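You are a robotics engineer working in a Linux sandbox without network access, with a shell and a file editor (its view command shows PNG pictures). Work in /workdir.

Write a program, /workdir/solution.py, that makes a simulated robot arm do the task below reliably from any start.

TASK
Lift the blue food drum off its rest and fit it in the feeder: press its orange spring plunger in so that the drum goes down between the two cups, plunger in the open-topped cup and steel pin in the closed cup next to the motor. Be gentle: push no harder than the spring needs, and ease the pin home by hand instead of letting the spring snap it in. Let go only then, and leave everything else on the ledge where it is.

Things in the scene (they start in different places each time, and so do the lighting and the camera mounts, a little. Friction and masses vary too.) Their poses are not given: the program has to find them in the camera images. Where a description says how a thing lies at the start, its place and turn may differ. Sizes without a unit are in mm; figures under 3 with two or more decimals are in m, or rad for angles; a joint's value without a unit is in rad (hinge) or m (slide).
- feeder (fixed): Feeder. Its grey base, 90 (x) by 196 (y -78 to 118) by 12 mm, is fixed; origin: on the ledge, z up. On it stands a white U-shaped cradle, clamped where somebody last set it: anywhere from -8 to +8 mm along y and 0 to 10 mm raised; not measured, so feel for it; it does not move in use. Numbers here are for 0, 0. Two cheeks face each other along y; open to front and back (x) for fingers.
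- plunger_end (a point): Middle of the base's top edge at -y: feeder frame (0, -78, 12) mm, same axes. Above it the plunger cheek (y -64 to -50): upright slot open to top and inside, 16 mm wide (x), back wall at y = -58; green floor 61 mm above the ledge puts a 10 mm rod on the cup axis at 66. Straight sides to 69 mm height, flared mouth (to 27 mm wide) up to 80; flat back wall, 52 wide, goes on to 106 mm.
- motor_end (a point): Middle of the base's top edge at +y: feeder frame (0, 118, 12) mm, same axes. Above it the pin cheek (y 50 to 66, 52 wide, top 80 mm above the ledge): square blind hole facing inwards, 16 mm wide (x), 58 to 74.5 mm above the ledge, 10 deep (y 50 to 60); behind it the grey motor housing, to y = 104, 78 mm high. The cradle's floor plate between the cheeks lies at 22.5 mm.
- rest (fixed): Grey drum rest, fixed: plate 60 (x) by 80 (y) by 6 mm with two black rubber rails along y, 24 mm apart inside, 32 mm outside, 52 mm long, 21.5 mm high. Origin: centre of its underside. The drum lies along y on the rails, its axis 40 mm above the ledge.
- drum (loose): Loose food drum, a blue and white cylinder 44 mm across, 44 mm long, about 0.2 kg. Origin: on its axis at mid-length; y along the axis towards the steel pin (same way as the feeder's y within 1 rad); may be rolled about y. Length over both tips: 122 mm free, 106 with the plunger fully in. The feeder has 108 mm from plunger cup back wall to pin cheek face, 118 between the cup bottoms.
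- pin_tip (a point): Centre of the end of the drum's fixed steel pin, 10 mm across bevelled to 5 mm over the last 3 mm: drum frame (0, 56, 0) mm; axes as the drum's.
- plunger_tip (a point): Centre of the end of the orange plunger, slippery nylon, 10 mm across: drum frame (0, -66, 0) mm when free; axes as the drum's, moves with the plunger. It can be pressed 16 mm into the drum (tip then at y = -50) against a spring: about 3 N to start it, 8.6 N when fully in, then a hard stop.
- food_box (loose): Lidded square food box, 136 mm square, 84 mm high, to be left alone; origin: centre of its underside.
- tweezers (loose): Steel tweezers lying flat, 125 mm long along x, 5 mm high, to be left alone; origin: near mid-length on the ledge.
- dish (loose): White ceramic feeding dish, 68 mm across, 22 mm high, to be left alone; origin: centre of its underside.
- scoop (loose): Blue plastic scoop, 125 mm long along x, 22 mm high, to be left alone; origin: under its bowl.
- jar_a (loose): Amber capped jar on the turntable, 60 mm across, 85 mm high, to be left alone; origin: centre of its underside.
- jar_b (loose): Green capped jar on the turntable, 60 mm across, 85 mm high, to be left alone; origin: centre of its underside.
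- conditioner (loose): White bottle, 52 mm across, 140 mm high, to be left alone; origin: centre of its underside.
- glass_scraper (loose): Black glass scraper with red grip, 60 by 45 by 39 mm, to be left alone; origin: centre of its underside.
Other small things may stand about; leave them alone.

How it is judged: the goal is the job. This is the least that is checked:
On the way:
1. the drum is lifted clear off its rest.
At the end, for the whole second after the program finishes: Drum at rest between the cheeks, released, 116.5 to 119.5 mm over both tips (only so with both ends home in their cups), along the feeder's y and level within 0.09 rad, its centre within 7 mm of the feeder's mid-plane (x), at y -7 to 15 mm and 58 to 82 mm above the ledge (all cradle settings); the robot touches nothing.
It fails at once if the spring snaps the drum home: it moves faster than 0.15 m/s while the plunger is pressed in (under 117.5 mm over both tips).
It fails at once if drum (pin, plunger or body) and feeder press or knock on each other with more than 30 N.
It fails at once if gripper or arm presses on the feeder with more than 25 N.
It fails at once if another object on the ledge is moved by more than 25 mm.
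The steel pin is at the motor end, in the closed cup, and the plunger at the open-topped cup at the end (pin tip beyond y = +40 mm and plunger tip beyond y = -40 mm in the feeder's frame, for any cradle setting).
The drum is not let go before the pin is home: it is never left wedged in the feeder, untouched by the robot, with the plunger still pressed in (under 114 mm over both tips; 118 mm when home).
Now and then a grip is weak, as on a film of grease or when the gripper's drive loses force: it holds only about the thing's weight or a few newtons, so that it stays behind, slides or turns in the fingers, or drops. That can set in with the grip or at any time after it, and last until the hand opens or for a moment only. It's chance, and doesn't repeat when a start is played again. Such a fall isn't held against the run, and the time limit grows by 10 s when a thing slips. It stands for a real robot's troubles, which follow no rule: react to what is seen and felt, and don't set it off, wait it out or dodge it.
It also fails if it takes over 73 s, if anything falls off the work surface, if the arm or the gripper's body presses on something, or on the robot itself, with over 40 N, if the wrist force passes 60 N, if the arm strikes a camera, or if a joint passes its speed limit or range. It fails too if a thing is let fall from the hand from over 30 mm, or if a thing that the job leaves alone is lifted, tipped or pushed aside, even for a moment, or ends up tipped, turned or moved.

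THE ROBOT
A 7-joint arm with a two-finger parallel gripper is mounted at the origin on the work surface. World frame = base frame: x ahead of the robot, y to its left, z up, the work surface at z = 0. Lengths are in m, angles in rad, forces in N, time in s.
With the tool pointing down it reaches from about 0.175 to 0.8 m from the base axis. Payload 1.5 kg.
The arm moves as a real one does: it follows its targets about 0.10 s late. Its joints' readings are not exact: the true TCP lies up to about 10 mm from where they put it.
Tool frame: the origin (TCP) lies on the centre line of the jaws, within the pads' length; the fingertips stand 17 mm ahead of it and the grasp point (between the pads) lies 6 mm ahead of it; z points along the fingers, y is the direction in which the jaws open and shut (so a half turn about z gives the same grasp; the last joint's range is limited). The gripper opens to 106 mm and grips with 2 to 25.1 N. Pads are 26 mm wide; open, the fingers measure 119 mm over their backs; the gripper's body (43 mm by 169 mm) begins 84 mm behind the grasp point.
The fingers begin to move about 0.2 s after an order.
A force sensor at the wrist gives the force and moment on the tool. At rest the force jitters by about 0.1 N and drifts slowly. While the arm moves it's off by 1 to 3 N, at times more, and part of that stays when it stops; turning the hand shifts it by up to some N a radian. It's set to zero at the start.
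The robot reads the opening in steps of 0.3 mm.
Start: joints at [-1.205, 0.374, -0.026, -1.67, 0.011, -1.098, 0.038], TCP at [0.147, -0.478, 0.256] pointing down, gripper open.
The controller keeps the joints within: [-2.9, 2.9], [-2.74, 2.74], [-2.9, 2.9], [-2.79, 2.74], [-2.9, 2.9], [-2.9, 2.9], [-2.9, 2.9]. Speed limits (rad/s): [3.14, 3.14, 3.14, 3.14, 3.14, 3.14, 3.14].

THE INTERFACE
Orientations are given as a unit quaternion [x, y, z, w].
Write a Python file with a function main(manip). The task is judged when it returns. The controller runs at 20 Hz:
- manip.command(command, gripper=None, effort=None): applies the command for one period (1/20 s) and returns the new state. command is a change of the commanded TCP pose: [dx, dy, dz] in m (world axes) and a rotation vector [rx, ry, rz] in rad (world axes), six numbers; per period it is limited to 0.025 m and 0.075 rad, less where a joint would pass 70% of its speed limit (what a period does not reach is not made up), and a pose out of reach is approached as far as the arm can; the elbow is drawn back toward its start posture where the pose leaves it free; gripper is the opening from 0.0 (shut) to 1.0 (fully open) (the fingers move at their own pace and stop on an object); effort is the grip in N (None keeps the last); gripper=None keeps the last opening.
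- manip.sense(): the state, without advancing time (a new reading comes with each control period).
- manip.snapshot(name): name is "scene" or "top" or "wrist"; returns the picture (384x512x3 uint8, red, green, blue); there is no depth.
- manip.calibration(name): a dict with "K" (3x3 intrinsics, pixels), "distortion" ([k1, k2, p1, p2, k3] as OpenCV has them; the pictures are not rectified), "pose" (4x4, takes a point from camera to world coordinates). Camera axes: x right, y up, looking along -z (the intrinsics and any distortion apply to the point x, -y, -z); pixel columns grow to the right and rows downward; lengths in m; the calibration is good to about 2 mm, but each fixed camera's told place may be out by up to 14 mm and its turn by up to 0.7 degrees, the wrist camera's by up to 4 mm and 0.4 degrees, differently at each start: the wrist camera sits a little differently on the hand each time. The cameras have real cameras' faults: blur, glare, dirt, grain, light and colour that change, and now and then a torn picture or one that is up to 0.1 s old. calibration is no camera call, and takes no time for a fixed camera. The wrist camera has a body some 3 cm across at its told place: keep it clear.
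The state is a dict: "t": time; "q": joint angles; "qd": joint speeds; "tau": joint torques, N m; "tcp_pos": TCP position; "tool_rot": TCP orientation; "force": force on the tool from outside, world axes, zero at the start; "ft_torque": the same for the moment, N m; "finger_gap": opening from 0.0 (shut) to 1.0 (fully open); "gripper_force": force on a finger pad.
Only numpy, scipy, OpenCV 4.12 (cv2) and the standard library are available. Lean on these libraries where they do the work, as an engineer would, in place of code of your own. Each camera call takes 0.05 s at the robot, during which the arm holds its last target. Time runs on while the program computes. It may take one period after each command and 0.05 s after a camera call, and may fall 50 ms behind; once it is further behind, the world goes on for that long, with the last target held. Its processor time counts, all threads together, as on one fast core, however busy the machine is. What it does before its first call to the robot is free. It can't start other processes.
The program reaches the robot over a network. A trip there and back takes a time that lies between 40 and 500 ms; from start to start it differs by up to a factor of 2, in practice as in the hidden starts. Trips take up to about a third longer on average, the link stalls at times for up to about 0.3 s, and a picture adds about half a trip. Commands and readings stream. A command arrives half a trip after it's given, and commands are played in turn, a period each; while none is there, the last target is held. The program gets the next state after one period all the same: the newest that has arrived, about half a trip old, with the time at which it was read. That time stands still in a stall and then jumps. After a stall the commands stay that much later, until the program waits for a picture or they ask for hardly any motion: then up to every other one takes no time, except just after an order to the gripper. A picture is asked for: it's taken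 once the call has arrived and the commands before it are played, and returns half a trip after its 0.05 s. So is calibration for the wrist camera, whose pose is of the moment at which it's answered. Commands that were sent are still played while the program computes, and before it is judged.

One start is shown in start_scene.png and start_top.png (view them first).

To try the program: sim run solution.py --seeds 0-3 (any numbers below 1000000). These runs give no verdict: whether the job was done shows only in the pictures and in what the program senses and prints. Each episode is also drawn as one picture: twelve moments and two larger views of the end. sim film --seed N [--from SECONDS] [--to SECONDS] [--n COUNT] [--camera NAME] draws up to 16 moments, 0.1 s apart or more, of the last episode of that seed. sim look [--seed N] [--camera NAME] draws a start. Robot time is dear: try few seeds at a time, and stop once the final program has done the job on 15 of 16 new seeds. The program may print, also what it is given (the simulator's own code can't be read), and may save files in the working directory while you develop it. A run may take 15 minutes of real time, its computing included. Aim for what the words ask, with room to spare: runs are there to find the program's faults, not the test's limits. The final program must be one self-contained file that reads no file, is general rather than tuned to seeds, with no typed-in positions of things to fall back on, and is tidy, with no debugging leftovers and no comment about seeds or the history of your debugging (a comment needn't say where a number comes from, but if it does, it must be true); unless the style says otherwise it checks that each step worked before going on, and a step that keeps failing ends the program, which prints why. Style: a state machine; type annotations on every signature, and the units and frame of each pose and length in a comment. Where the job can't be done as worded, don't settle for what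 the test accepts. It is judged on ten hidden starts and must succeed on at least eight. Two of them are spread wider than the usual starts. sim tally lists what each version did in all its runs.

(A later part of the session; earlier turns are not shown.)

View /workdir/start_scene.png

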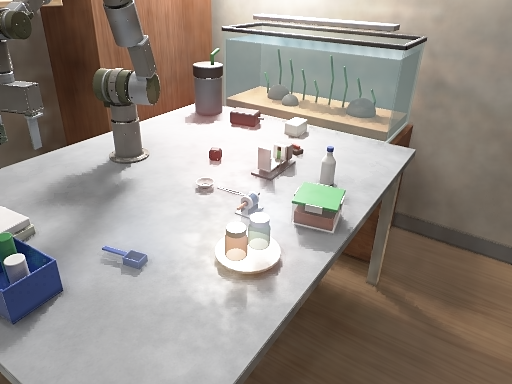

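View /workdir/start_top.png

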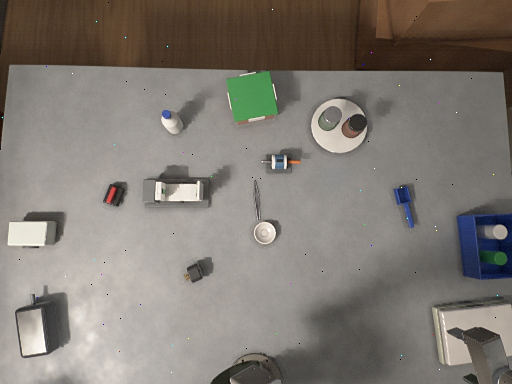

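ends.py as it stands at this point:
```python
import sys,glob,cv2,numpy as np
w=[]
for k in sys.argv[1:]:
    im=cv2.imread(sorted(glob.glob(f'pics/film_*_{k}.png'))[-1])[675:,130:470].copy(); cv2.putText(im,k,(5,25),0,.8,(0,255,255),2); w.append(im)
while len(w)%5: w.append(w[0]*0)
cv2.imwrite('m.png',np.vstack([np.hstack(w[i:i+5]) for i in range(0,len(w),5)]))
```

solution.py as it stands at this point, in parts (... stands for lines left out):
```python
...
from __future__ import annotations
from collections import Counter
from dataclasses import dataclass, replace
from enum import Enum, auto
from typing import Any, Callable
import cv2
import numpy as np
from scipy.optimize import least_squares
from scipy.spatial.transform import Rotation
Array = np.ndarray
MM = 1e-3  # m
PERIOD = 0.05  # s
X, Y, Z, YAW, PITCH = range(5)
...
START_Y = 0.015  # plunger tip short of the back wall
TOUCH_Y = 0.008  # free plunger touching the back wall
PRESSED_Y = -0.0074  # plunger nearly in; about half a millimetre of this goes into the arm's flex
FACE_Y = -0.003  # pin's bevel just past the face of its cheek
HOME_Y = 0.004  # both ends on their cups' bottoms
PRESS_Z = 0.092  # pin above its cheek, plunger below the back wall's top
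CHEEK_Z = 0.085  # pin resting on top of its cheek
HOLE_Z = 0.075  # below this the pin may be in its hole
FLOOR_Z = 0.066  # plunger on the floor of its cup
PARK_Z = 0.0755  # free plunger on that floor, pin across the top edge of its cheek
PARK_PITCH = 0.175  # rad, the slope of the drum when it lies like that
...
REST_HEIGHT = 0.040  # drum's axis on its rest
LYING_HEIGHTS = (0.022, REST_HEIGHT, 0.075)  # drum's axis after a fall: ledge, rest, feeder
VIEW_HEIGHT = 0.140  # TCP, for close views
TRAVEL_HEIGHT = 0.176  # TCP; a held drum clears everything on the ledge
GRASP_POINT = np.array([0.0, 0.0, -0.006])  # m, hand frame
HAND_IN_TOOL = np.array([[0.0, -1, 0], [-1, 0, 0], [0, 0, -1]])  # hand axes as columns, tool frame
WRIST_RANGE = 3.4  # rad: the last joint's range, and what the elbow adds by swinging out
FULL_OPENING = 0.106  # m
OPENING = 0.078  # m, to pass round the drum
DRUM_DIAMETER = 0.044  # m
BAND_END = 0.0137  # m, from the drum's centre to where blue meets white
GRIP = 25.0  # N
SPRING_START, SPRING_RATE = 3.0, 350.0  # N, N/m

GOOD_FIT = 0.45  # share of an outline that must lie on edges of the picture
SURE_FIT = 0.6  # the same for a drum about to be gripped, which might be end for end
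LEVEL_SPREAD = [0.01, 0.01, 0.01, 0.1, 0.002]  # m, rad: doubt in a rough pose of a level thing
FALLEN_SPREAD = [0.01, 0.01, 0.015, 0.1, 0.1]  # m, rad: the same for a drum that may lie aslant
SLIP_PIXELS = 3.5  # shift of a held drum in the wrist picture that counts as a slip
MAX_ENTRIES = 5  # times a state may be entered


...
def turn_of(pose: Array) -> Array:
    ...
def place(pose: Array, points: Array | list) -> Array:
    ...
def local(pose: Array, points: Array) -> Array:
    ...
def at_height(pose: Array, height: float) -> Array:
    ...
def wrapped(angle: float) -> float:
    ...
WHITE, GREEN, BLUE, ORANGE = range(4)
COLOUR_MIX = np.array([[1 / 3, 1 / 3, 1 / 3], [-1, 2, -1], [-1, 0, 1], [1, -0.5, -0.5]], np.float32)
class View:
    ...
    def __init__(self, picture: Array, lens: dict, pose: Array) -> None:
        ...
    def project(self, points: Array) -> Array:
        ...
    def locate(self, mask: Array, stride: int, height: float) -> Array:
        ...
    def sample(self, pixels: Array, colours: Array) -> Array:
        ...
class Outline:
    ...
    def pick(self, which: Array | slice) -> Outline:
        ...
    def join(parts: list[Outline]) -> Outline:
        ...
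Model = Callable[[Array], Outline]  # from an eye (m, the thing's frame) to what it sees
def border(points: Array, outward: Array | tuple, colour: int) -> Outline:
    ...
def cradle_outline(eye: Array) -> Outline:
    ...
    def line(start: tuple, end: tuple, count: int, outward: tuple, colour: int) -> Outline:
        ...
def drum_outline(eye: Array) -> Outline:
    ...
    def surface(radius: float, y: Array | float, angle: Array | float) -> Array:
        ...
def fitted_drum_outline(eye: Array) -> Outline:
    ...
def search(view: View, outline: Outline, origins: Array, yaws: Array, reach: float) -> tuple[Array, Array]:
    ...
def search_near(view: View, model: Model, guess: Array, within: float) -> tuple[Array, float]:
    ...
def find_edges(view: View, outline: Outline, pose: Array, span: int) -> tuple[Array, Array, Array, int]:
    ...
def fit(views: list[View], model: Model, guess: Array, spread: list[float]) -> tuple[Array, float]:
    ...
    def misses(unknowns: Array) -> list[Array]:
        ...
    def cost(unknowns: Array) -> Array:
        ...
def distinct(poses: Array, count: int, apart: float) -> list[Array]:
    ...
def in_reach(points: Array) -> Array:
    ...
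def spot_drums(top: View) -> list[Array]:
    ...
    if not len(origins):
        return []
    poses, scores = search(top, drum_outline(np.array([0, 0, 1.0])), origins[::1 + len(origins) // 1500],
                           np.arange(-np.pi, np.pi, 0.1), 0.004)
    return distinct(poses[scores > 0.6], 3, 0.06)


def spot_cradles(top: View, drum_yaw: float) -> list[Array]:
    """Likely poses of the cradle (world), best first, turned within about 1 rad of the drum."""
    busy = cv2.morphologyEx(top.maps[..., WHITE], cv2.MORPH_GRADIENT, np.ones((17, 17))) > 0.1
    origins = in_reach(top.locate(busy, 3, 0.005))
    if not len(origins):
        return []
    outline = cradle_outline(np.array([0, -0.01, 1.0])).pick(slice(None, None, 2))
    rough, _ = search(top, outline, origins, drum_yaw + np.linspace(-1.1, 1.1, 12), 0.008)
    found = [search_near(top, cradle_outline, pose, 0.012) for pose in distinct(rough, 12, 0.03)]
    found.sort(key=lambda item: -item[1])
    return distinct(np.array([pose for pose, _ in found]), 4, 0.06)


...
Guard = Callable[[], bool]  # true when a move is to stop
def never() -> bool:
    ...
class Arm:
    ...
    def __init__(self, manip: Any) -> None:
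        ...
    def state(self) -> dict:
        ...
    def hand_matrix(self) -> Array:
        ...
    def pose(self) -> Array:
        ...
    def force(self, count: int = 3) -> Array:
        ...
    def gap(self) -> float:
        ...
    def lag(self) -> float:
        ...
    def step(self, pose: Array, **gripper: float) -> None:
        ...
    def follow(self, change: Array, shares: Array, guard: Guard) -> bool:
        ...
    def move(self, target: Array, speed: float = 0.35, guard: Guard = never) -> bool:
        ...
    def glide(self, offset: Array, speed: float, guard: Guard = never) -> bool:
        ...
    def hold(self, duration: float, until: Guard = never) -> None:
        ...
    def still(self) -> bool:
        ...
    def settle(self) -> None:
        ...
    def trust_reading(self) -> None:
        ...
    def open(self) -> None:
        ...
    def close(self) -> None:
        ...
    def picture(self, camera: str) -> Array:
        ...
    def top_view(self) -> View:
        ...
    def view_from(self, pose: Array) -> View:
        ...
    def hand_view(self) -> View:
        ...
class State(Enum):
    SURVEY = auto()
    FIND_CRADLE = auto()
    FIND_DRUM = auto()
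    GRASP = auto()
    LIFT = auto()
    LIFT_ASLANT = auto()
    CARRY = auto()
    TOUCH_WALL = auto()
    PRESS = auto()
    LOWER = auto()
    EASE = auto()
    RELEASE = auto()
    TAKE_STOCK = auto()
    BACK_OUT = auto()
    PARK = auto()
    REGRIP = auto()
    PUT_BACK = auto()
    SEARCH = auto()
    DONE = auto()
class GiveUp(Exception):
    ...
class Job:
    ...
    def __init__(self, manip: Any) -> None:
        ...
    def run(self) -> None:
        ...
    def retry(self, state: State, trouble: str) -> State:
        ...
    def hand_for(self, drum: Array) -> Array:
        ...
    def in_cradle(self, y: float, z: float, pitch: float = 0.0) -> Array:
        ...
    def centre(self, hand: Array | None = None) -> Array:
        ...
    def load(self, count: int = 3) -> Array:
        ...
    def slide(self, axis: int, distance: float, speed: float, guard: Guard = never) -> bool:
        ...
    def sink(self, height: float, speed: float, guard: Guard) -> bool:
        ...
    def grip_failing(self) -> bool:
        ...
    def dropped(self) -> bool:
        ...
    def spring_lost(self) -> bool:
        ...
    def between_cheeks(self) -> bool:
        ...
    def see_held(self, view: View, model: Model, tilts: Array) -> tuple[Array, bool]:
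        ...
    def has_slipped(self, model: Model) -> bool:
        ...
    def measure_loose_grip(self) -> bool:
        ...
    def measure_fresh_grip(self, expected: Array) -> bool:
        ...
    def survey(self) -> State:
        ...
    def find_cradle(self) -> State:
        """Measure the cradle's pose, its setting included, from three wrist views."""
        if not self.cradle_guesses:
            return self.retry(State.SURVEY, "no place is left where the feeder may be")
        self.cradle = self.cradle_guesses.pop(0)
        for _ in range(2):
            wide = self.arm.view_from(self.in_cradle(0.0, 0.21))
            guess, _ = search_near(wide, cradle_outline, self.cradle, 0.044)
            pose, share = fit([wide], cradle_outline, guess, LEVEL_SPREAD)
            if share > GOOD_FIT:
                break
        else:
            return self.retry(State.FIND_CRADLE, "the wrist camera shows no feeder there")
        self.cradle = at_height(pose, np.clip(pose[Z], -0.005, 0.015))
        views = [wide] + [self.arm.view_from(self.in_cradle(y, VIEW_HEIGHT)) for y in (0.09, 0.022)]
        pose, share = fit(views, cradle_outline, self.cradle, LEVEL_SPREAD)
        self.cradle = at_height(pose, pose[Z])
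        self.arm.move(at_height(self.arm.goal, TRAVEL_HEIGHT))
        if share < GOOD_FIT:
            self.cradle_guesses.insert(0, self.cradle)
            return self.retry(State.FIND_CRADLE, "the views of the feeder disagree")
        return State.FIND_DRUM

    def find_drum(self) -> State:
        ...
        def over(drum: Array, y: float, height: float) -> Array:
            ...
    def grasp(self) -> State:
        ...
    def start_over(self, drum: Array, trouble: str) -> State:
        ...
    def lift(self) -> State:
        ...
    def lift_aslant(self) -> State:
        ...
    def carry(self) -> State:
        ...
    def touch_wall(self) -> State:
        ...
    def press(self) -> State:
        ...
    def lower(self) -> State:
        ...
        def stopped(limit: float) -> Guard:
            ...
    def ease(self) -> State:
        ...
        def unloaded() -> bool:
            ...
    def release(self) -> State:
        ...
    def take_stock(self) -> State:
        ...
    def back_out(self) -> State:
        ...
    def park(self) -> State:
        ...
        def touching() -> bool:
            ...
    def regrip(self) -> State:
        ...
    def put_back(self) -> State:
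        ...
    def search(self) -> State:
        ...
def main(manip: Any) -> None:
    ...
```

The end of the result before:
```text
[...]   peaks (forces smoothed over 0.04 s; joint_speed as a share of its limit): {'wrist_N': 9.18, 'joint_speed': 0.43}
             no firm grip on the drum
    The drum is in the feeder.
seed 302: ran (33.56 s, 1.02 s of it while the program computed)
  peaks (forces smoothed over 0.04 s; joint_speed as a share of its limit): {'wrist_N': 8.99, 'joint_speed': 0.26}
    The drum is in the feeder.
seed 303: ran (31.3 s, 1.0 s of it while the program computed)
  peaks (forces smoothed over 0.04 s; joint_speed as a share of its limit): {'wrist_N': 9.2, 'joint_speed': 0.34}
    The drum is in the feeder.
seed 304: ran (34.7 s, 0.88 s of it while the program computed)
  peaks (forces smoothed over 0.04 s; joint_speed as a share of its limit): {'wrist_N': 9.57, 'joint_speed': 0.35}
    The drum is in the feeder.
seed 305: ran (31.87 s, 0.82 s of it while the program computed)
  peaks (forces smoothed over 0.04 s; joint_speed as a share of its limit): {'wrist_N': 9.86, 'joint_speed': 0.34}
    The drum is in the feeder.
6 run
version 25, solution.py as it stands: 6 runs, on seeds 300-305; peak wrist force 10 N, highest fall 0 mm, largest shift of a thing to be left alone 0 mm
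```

```bash
cd /workdir; for r in 306-310 311-315; do sim run solution.py --seeds $r | grep -vE "^ +[0-9.]+ s  (SURVEY|FIND_|GRASP|LIFT$|CARRY|LOWER|EASE|TOUCH|RELEASE|PRESS)|printed|drawn"; done; sim tally | tail -1; python3 ends.py $(seq 300 315)
```

View /workdir/m.png

```text
seed 306: ran (33.98 s, 1.88 s of it while the program computed)
  peaks (forces smoothed over 0.04 s; joint_speed as a share of its limit): {'wrist_N': 9.11, 'joint_speed': 0.4}
    The drum is in the feeder.
seed 307: ran (35.37 s, 0.88 s of it while the program computed)
  peaks (forces smoothed over 0.04 s; joint_speed as a share of its limit): {'wrist_N': 8.76, 'joint_speed': 0.29}
    The drum is in the feeder.
seed 308: ran (31.39 s, 1.4 s of it while the program computed)
  peaks (forces smoothed over 0.04 s; joint_speed as a share of its limit): {'wrist_N': 8.95, 'joint_speed': 0.32}
    The drum is in the feeder.
seed 309: ran (24.53 s, 1.69 s of it while the program computed)
  peaks (forces smoothed over 0.04 s; joint_speed as a share of its limit): {'wrist_N': 1.38, 'joint_speed': 0.24}
             the wrist camera shows no feeder there
             the wrist camera shows no feeder there
             the wrist camera shows no feeder there
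             the views of the feeder disagree
             the wrist camera shows no feeder there
    Stopped: FIND_CRADLE was tried 5 times; last trouble: the wrist camera shows no feeder there.
seed 310: ran (34.88 s, 0.97 s of it while the program computed)
  peaks (forces smoothed over 0.04 s; joint_speed as a share of its limit): {'wrist_N': 9.13, 'joint_speed': 0.35}
    The drum is in the feeder.
5 run
seed 311: ran (35.65 s, 0.75 s of it while the program computed)
  peaks (forces smoothed over 0.04 s; joint_speed as a share of its limit): {'wrist_N': 8.92, 'joint_speed': 0.39}
    The drum is in the feeder.
seed 312: ran (34.08 s, 1.46 s of it while the program computed)
  peaks (forces smoothed over 0.04 s; joint_speed as a share of its limit): {'wrist_N': 8.88, 'joint_speed': 0.39}
    The drum is in the feeder.
seed 313: ran (34.79 s, 0.73 s of it while the program computed)
  peaks (forces smoothed over 0.04 s; joint_speed as a share of its limit): {'wrist_N': 8.9, 'joint_speed': 0.39}
    The drum is in the feeder.
seed 314: ran (34.55 s, 0.68 s of it while the program computed)
  peaks (forces smoothed over 0.04 s; joint_speed as a share of its limit): {'wrist_N': 9.1, 'joint_speed': 0.32}
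             the views of the feeder disagree
    The drum is in the feeder.
seed 315: ran (39.88 s, 1.16 s of it while the program computed)
  peaks (forces smoothed over 0.04 s; joint_speed as a share of its limit): {'wrist_N': 8.98, 'joint_speed': 0.35}
             no firm grip on the drum
    The drum is in the feeder.
5 run
version 25, solution.py as it stands: 16 runs, on seeds 300-315; peak wrist force 10 N, highest fall 0 mm, largest shift of a thing to be left alone 0 mm
```

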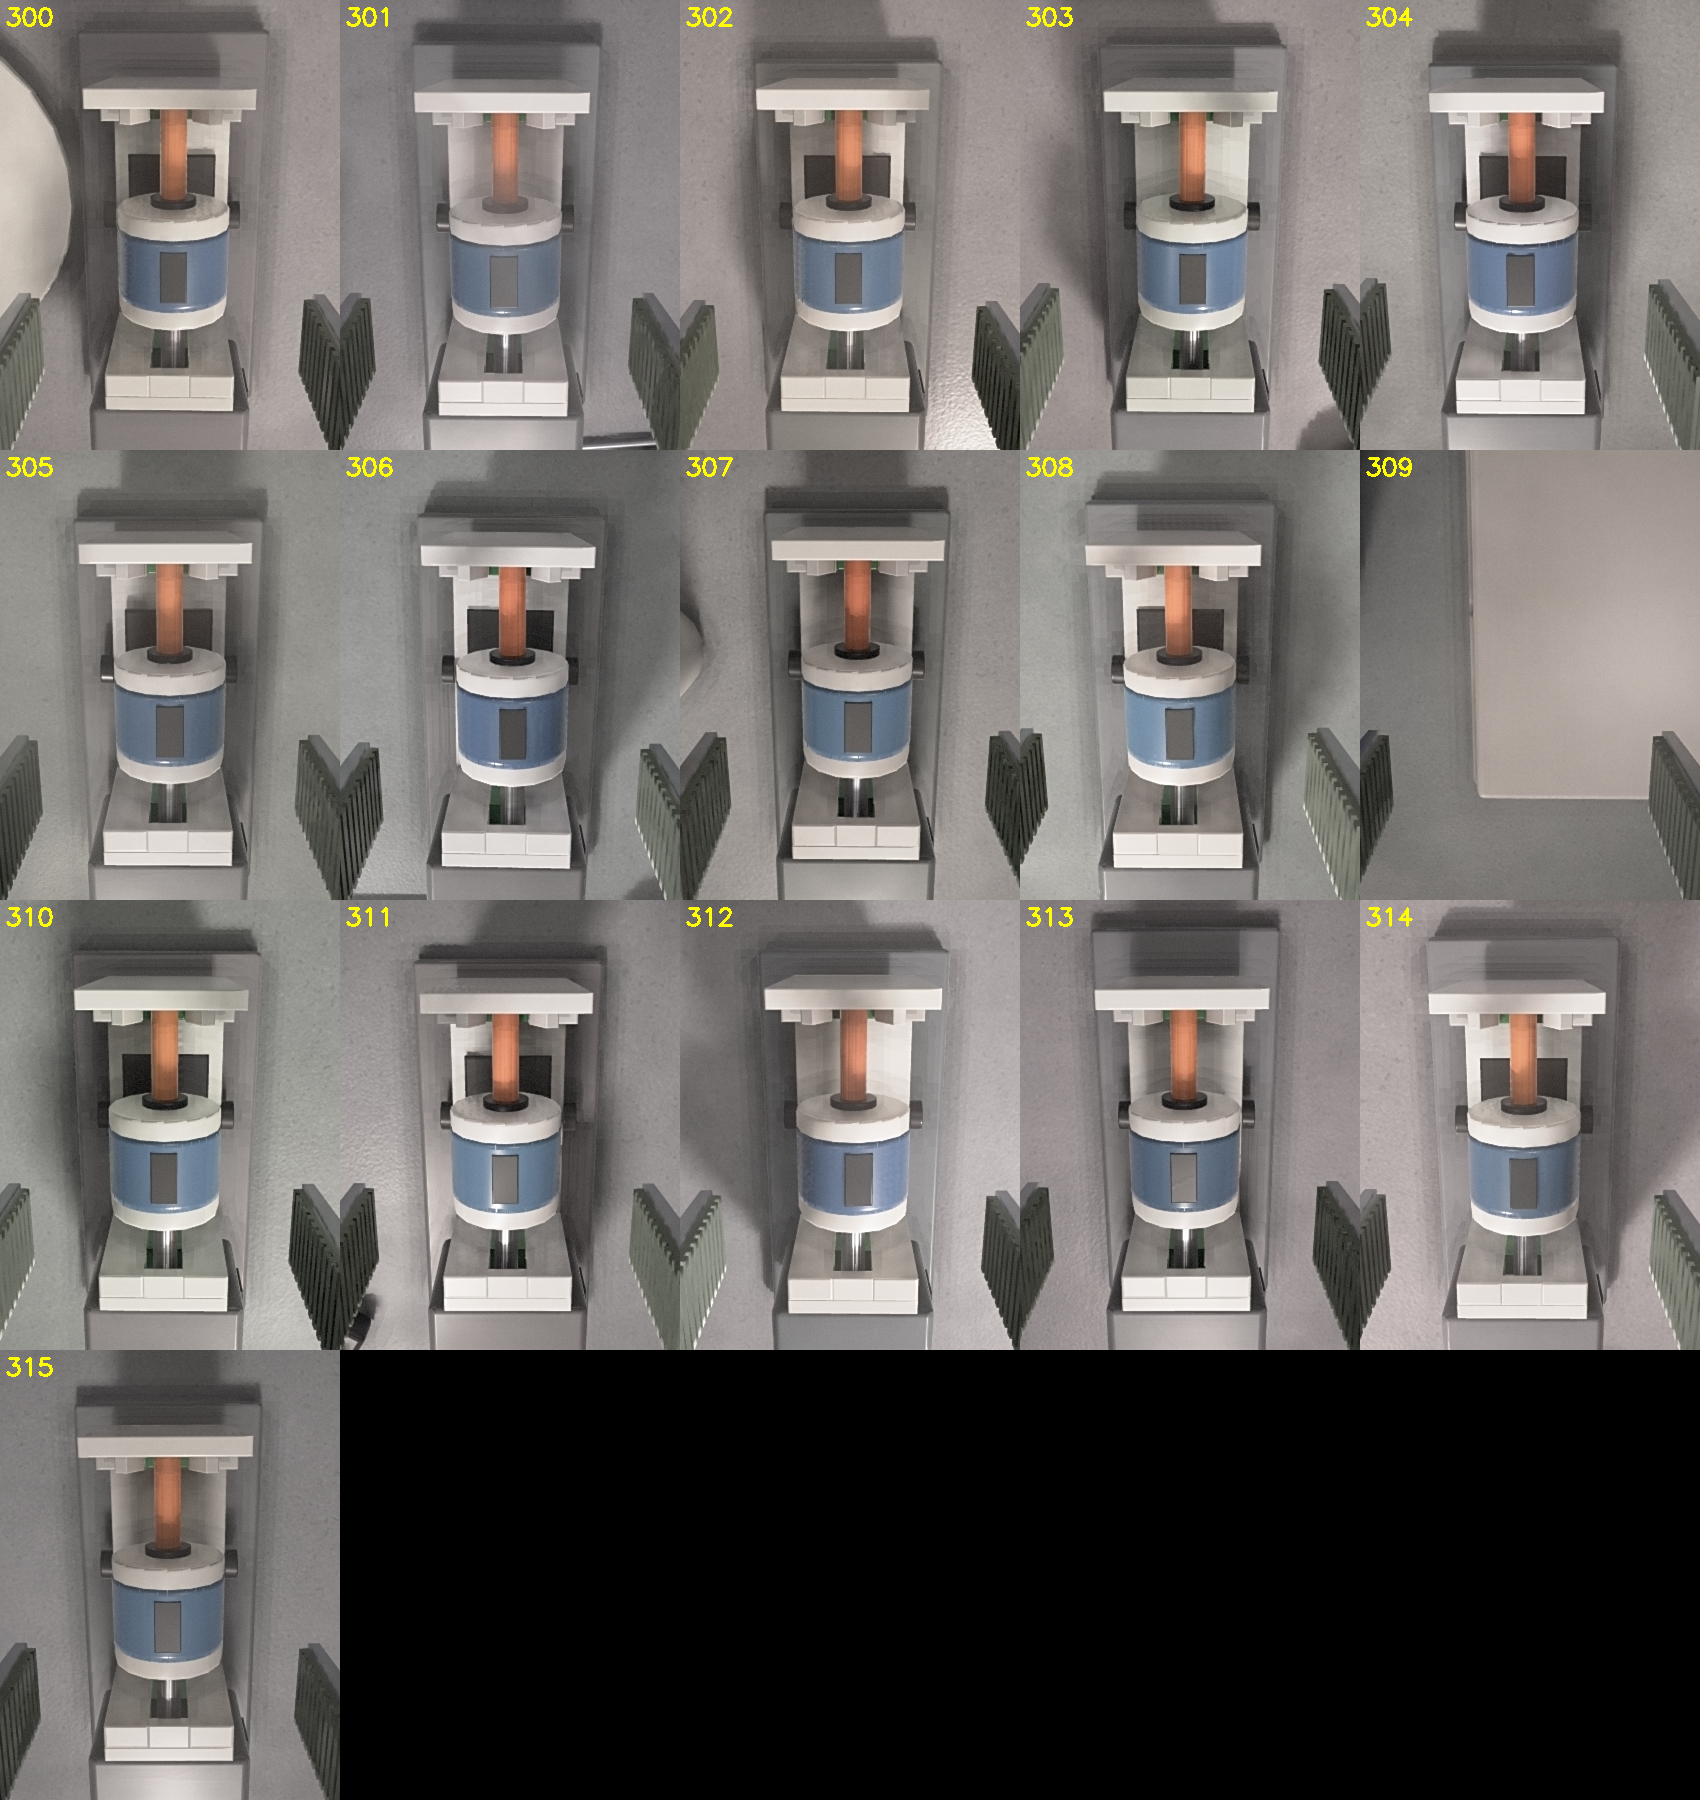

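```bash
cd /workdir; sim look --seed 309 --camera top; sim film --seed 309 --from 3 --to 18 --n 16 --camera wrist; cp $(ls -t pics/part_*_309.png | head -1) m2.png; python3 - <<'E'
import pickle
from solution import *
np.set_printoptions(precision=3,suppress=True)
c=pickle.load(open('data/p1.pkl','rb'))[0][0][2]
im=cv2.imread('pics/look_309.png'); v=View(im[...,::-1].copy(),c,c['pose']); d=spot_drums(v); print(d)
for p in spot_cradles(v,d[0][3]):
    print(p,search_near(v,cradle_outline,p,0.0)[1])
    for u in v.project(place(p,cradle_outline(local(p,v.eye)).points)): cv2.circle(im,tuple(int(round(x)) for x in u),0,(0,0,255))
cv2.imwrite('m.png',cv2.resize(im,None,fx=2.5,fy=2.5))
E
```

View /workdir/m.png

View /workdir/m2.png

```text
picture: /workdir/pics/look_51.png
picture: /workdir/pics/part_6_309.png
[ WARN:0@0.465] global loadsave.cpp:275 findDecoder imread_('pics/look_309.png'): can't open/read file: check file path/integrity
Traceback (most recent call last):
  File "<stdin>", line 5, in <module>
TypeError: 'NoneType' object is not subscriptable
```

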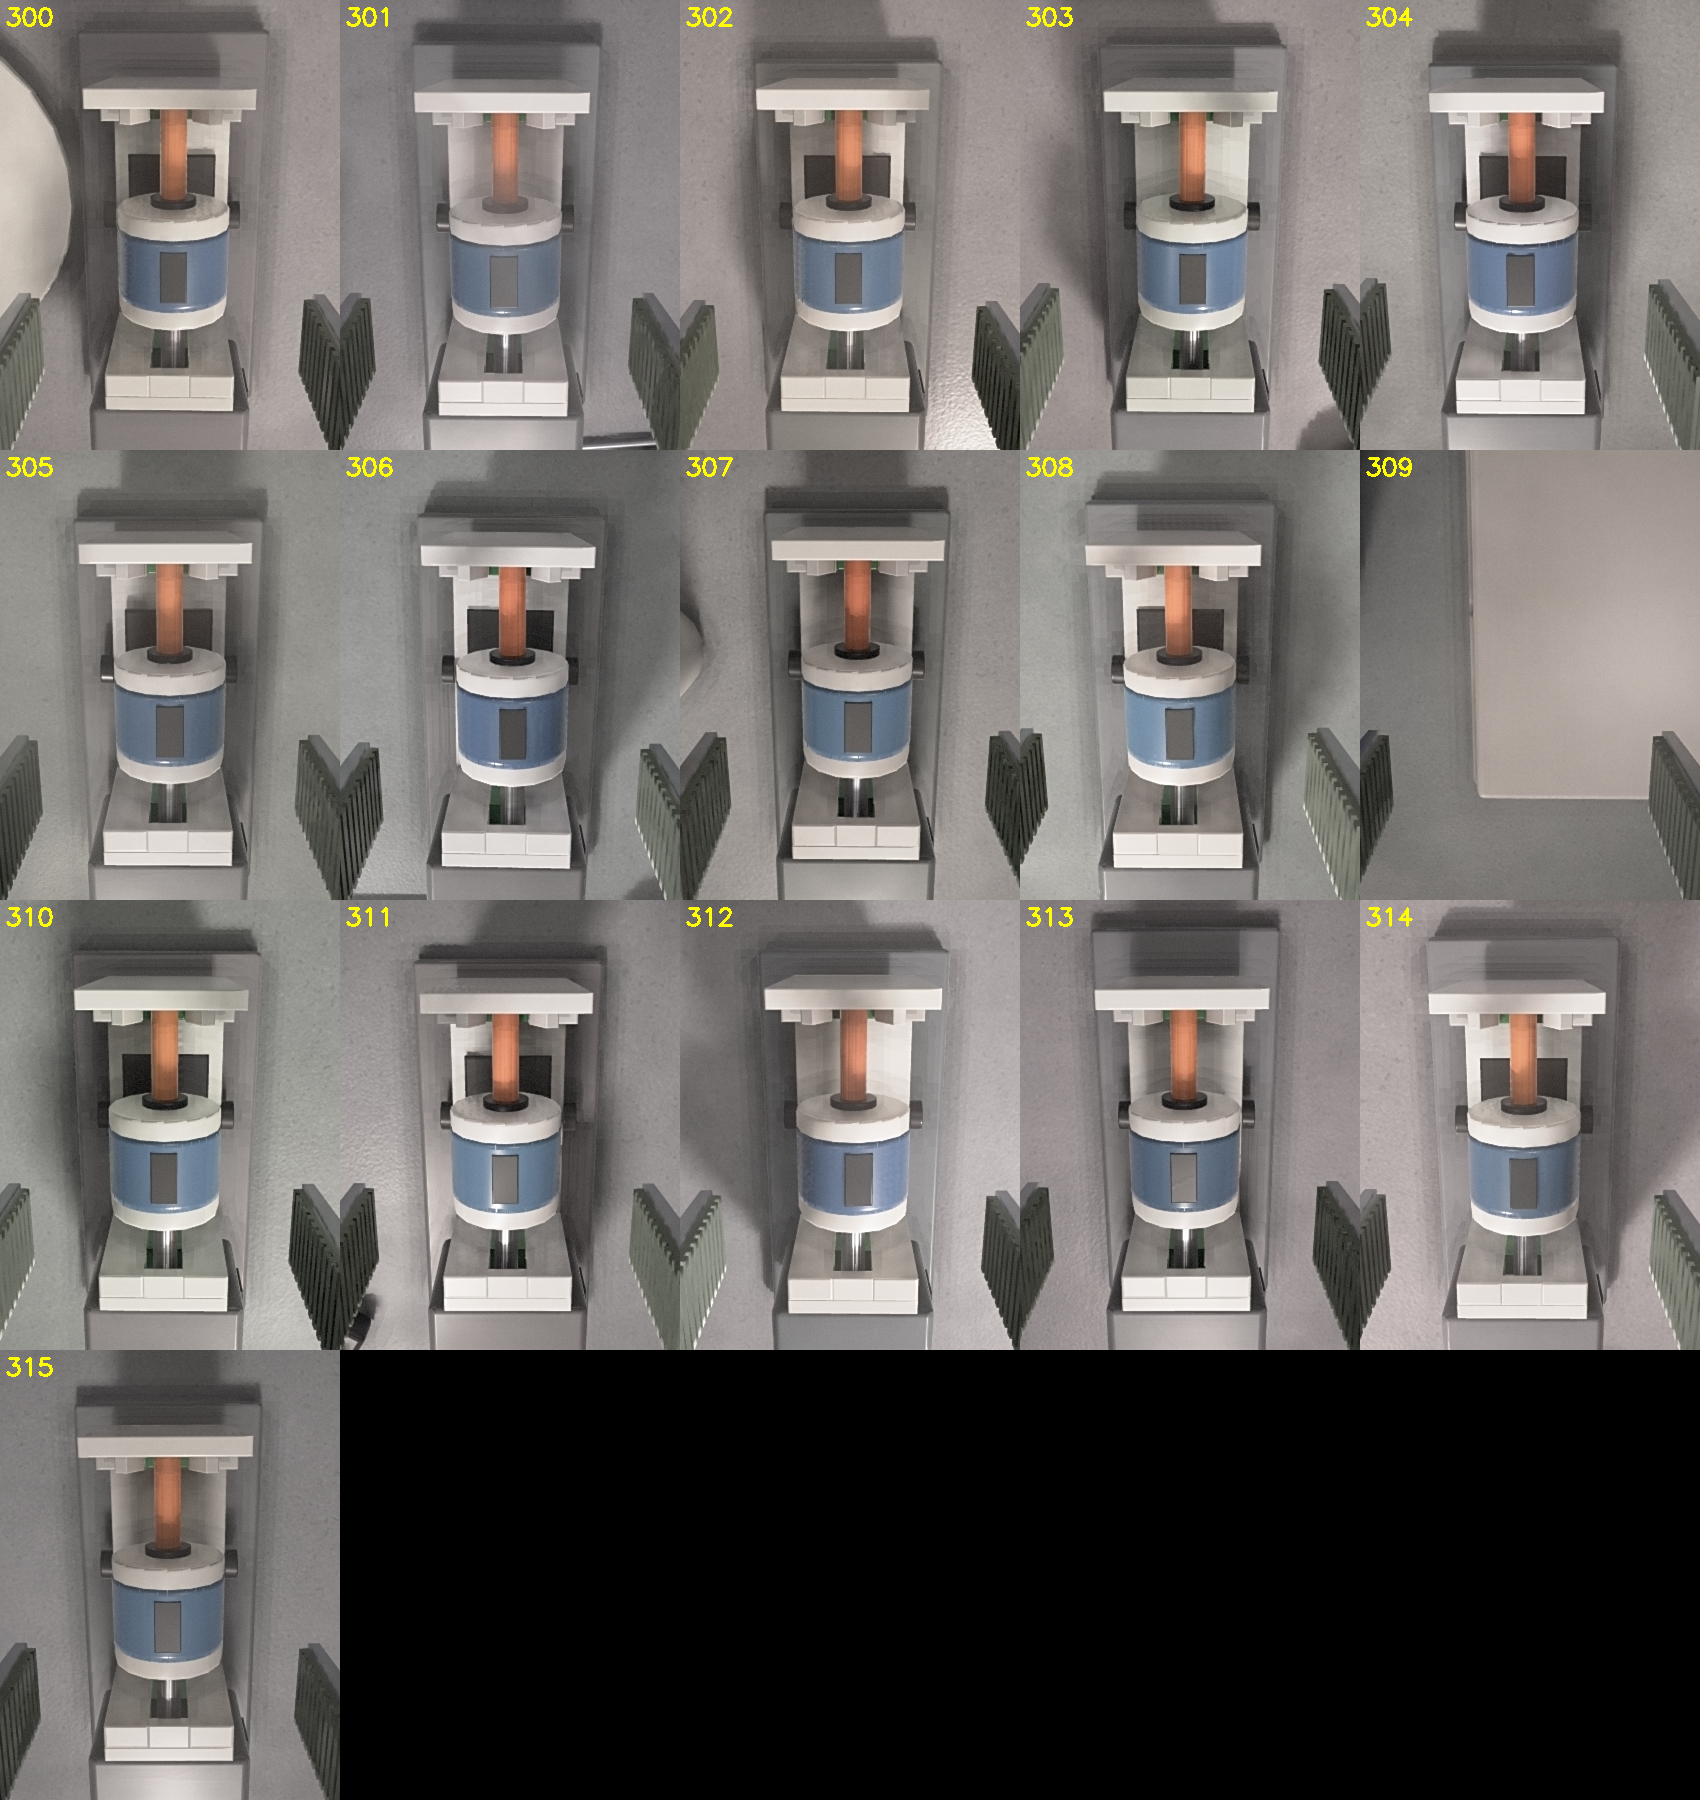

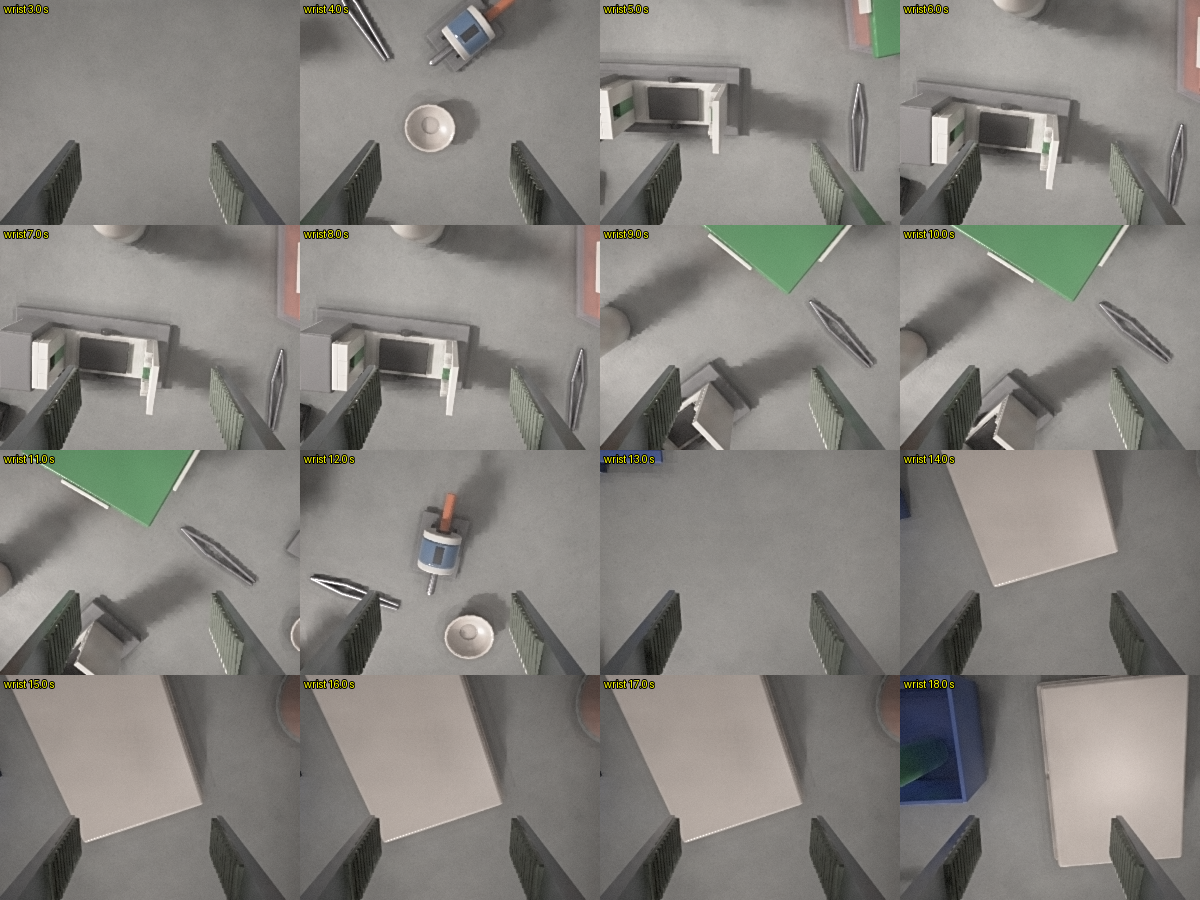

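```bash
cd /workdir; python3 - <<'E'
import pickle
from solution import *
np.set_printoptions(precision=3,suppress=True)
c=pickle.load(open('data/p1.pkl','rb'))[0][0][2]
im=cv2.imread('pics/look_51.png'); v=View(im[...,::-1].copy(),c,c['pose']); d=spot_drums(v); print(d)
for p in spot_cradles(v,d[0][3]):
    print(p,search_near(v,cradle_outline,p,0.0)[1])
    for u in v.project(place(p,cradle_outline(local(p,v.eye)).points)): cv2.circle(im,tuple(int(round(x)) for x in u),0,(0,0,255))
cv2.imwrite('m.png',cv2.resize(im,None,fx=3,fy=3))
print(search_near(v,cradle_outline,np.array([.5,.23,.005,0.05,0]),.06))
E
```

View /workdir/m.png

```text
[array([ 0.535, -0.057,  0.04 ,  0.358,  0.   ])]
[0.653 0.253 0.005 1.558 0.   ] 0.6303467
[0.621 0.305 0.005 0.058 0.   ] 0.61105186
[ 0.204 -0.584  0.005 -0.017  0.   ] 0.5787692
[ 0.099 -0.526  0.005 -0.342  0.   ] 0.5521538
(array([ 0.544,  0.186,  0.005, -0.175,  0.   ]), np.float32(0.50420237))
```

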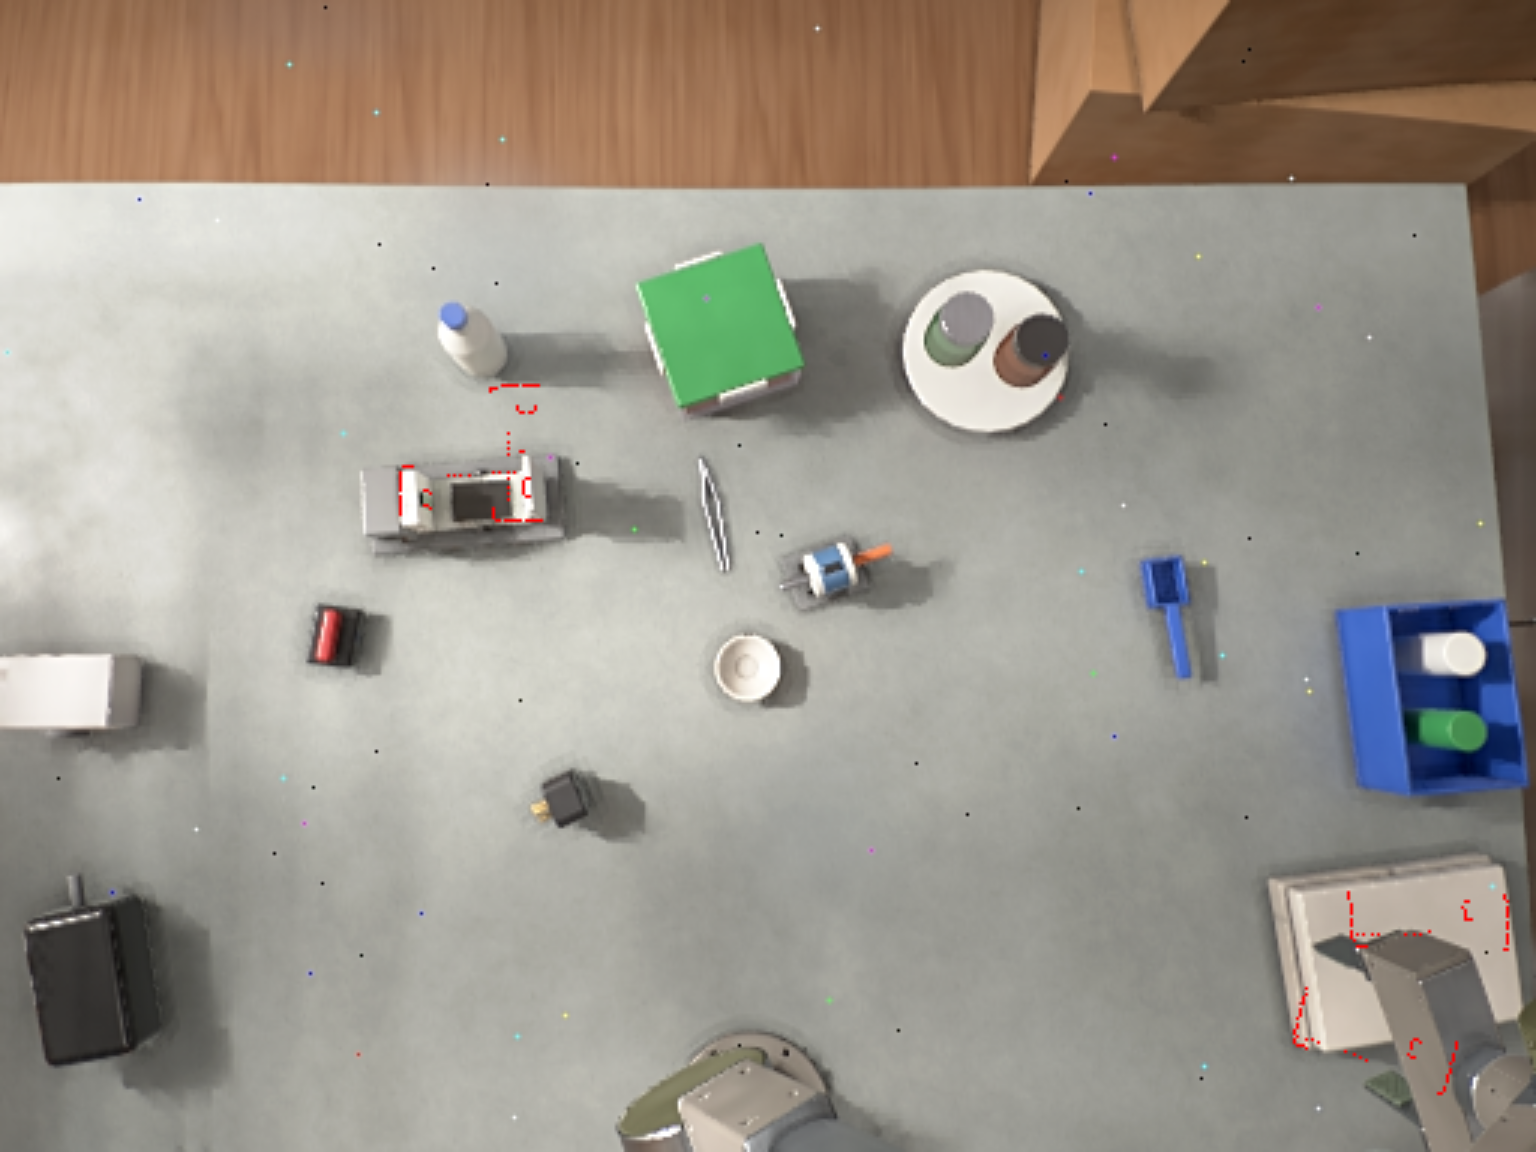

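```bash
cd /workdir; for s in $(seq 400 459); do sim look --seed $s --camera top >/dev/null; done; cat > t_c.py <<'E'
import pickle,sys
from multiprocessing import Pool
from solution import *
cv2.setNumThreads(1)
c=pickle.load(open('data/p1.pkl','rb'))[0][0][2]
full=cradle_outline(np.array([0,-.01,1.]))
def near(top,o,g,reach):
    st=np.arange(-.012,.0121,.004); org=g[:3]+np.stack(np.meshgrid(st,st,0.),-1).reshape(-1,3)
    p,s=search(top,o,org,g[YAW]+np.linspace(-.3,.3,9),reach); return p[0],s[0]
def one(k):
    top=View(cv2.imread(f'pics/look_{k}.png')[...,::-1].copy(),c,c['pose']); d=spot_drums(top)[0]
    busy=cv2.morphologyEx(top.maps[...,WHITE],cv2.MORPH_GRADIENT,np.ones((17,17)))>.1
    rough,_=search(top,full.pick(slice(None,None,2)),in_reach(top.locate(busy,3,.005)),d[YAW]+np.linspace(-1.1,1.1,12),.008)
    C=distinct(rough,16,.03); R={}
    R['old']=[search_near(top,cradle_outline,p,.012) for p in C]
    R['f4']=[near(top,full,p,.004) for p in C]
    R['f6']=[near(top,full,p,.006) for p in C]
    def green(p):
        px=top.project(place(p,np.r_[np.linspace([0,-.058,.061],[0,-.05,.061],4),np.linspace([0,.05,.025],[0,.05,.07],6)]))
        out=[top.sample(top.project(place(p,np.r_[np.linspace([x,-.058,.061],[x,-.05,.061],4),np.linspace([x,.05,.025],[x,.05,.07],6)]))[None],np.full(10,GREEN))[0] for x in (-.018,.018)]
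        return np.nan_to_num(top.sample(px[None],np.full(10,GREEN))[0]-np.maximum(*out)).max()
    R['f4g']=[(p,s+.25*np.tanh(max(green(p),0)/.1)) for p,s in R['f4']]
    return k,R,d
if __name__=='__main__':
    res=Pool(4).map(one,range(1,112)); M={}; ims=[]
    for k,R,d in res:
        t=max(R['f4g'],key=lambda x:x[1])[0]
        ok=lambda p:np.linalg.norm((p-t)[:2])<.025 and abs(p[3]-t[3])<.3
        for n,L in R.items(): M.setdefault(n,[]).append((round(float(max([s for p,s in L if ok(p)]+[0])-max(s for p,s in L if not ok(p))),2),k))
        if k>50:
            im=cv2.imread(f'pics/look_{k}.png'); v=View(im,c,c['pose']); u=v.project(place(t,[0,0,.05])).astype(int)
            for q in v.project(place(t,full.points)): cv2.circle(im,tuple(int(round(x)) for x in q),0,(0,0,255))
            ims.append(cv2.resize(cv2.getRectSubPix(im,(90,60),(float(u[0]),float(u[1]))),None,fx=2,fy=2))
    for n in M: print(n,sorted(M[n])[:9],np.median([m[0] for m in M[n]]))
    ims+=[ims[0]*0]*2; cv2.imwrite('m.png',np.vstack([np.hstack(ims[i:i+9]) for i in range(0,63,9)]))
E
OMP_NUM_THREADS=1 python3 t_c.py
```

View /workdir/m.png

```text
old [(0.0, 48), (-0.0, 51), (0.0, 111), (0.03, 56), (0.05, 2), (0.1, 31), (0.1, 97), (0.11, 11), (0.12, 1)] 0.26
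f4 [(0.05, 31), (0.08, 2), (0.08, 51), (0.13, 111), (0.14, 91), (0.15, 1), (0.15, 54), (0.15, 56), (0.17, 92)] 0.28
f6 [(0.0, 2), (0.04, 31), (0.04, 51), (0.06, 96), (0.08, 54), (0.09, 92), (0.1, 1), (0.1, 48), (0.1, 52)] 0.23
f4g [(0.11, 2), (0.15, 31), (0.15, 51), (0.17, 92), (0.2, 54), (0.21, 91), (0.23, 76), (0.23, 87), (0.23, 96)] 0.38
```

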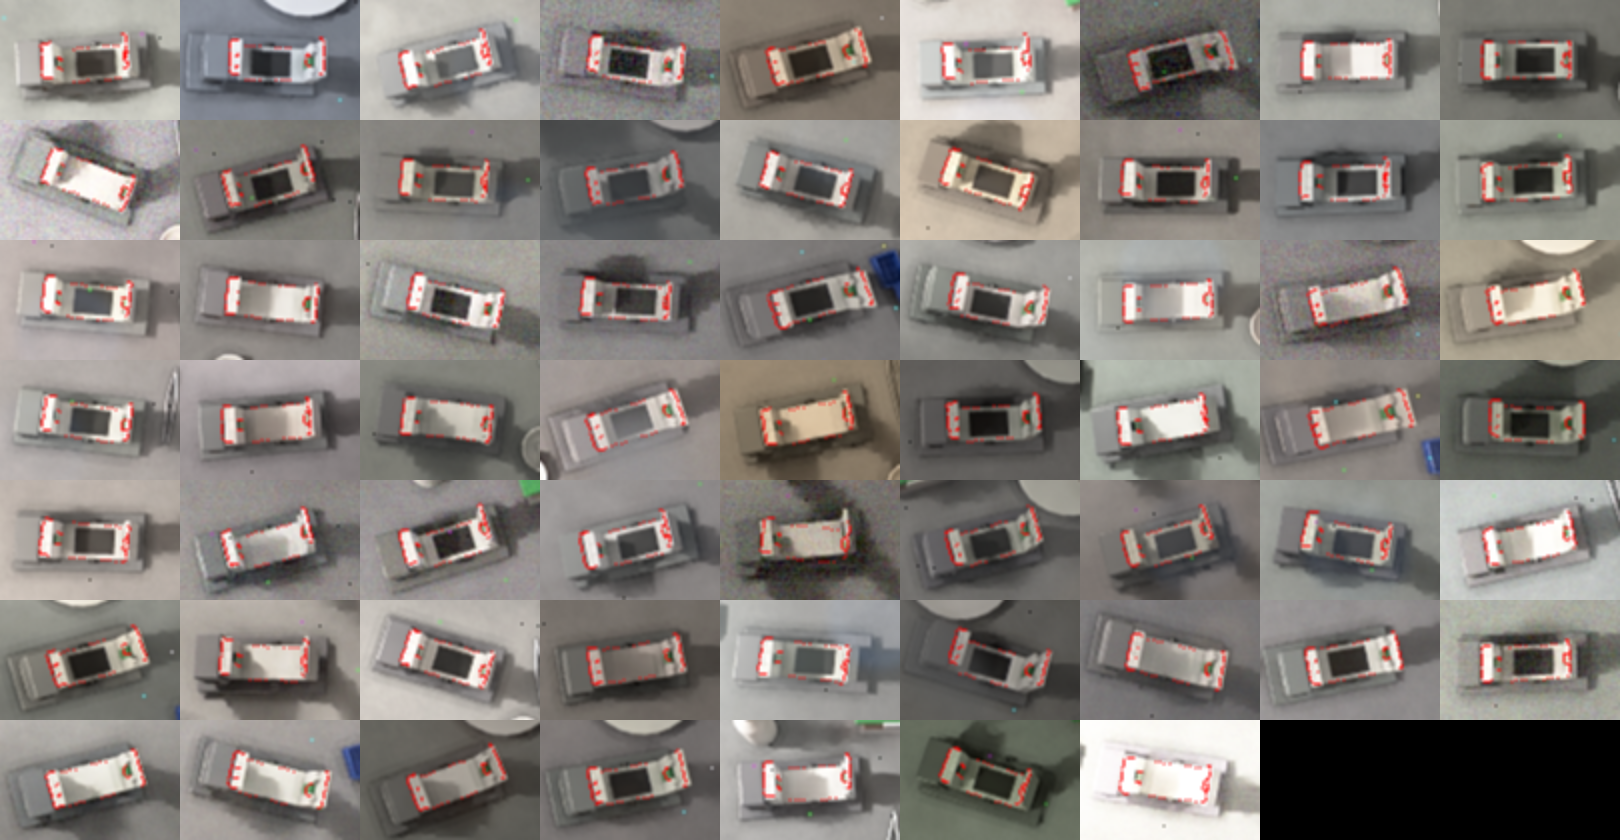

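```bash
cd /workdir; python3 - <<'E'
s=open('solution.py').read()
def rep(a,b):
    global s
    assert s.count(a)==1,a
    s=s.replace(a,b)
def cut(a,b,new):
    global s
    i=s.index(a); j=s.index(b,i); s=s[:i]+new+s[j:]
cut("def spot_cradles(","# ----",'''def green_marks(view: View, cradle: Array) -> float:
    """How clearly (0 to 1) the cup floor or the strip under the hole shows green at a cradle pose."""
    marks = np.r_[np.linspace((0, -58, 61), (0, -50, 61), 4), np.linspace((0, 50, 25), (0, 50, 70), 6)] * MM
    rows = marks + np.outer([0, -0.018, 0.018], [1, 0, 0])[:, None]  # m, cradle frame: on them, and beside
    on, left, right = view.sample(view.project(place(cradle, rows)), np.full(len(marks), GREEN))
    return float(np.tanh(np.nan_to_num(on - np.maximum(left, right)).max(initial=0) / 0.1))


def spot_cradles(top: View, drum_yaw: float) -> list[Array]:
    """Likely poses of the cradle (world), best first, turned within about 1 rad of the drum."""
    busy = cv2.morphologyEx(top.maps[..., WHITE], cv2.MORPH_GRADIENT, np.ones((17, 17))) > 0.1
    origins = in_reach(top.locate(busy, 3, 0.005))
    if not len(origins):
        return []
    outline = cradle_outline(np.array([0, -0.01, 1.0]))  # the same everywhere, so that scores compare
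    rough, _ = search(top, outline.pick(slice(None, None, 2)), origins,
                      drum_yaw + np.linspace(-1.1, 1.1, 12), 0.008)
    found = [search_near(top, lambda _: outline, pose, 0.012) for pose in distinct(rough, 16, 0.03)]
    found.sort(key=lambda item: -item[1] - 0.25 * green_marks(top, item[0]))
    return distinct(np.array([pose for pose, _ in found]), 4, 0.03)


''')
rep("""guess, LEVEL_SPREAD)
            if share > GOOD_FIT:""","""guess, LEVEL_SPREAD)
            if share > SURE_FIT:""")
rep("the same for a drum about to be gripped, which might be end for end","the same for a first sighting, which might be of something else")
open('solution.py','w').write(s)
E
python3 -m pyflakes solution.py; awk 'length>112' solution.py
F='^ +[0-9.]+ s  (SURVEY|FIND_|GRASP|LIFT$|CARRY|LOWER|EASE|TOUCH|RELEASE|PRESS)|printed|drawn'
sim run solution.py --seeds 309 | grep -vE "$F"; sim run solution.py --seeds 500-504 | grep -vE "$F"
```

```text
seed 309: ran (34.73 s, 1.0 s of it while the program computed)
  peaks (forces smoothed over 0.04 s; joint_speed as a share of its limit): {'wrist_N': 8.95, 'joint_speed': 0.32}
    The drum is in the feeder.
1 run
seed 500: ran (32.08 s, 0.5 s of it while the program computed)
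  peaks (forces smoothed over 0.04 s; joint_speed as a share of its limit): {'wrist_N': 8.9, 'joint_speed': 0.28}
    The drum is in the feeder.
seed 501: ran (37.56 s, 2.52 s of it while the program computed)
  peaks (forces smoothed over 0.04 s; joint_speed as a share of its limit): {'wrist_N': 8.96, 'joint_speed': 0.38}
    The drum is in the feeder.
seed 502: ran (34.44 s, 1.39 s of it while the program computed)
  peaks (forces smoothed over 0.04 s; joint_speed as a share of its limit): {'wrist_N': 9.42, 'joint_speed': 0.28}
    The drum is in the feeder.
seed 503: ran (38.55 s, 1.23 s of it while the program computed)
  peaks (forces smoothed over 0.04 s; joint_speed as a share of its limit): {'wrist_N': 8.96, 'joint_speed': 0.3}
             no firm grip on the drum
    The drum is in the feeder.
seed 504: ran (59.8 s, 2.87 s of it while the program computed)
  peaks (forces smoothed over 0.04 s; joint_speed as a share of its limit): {'wrist_N': 15.63, 'joint_speed': 0.26}
             the drum slipped, or was picked up aslant
     20.4 s  PARK
     25.9 s  REGRIP
             the fresh grip slipped
     29.2 s  PARK
             the drum is held too badly to be laid on the cradle
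     30.3 s  PUT_BACK
             the drum is back on its rest
    The drum is in the feeder.
5 run
```

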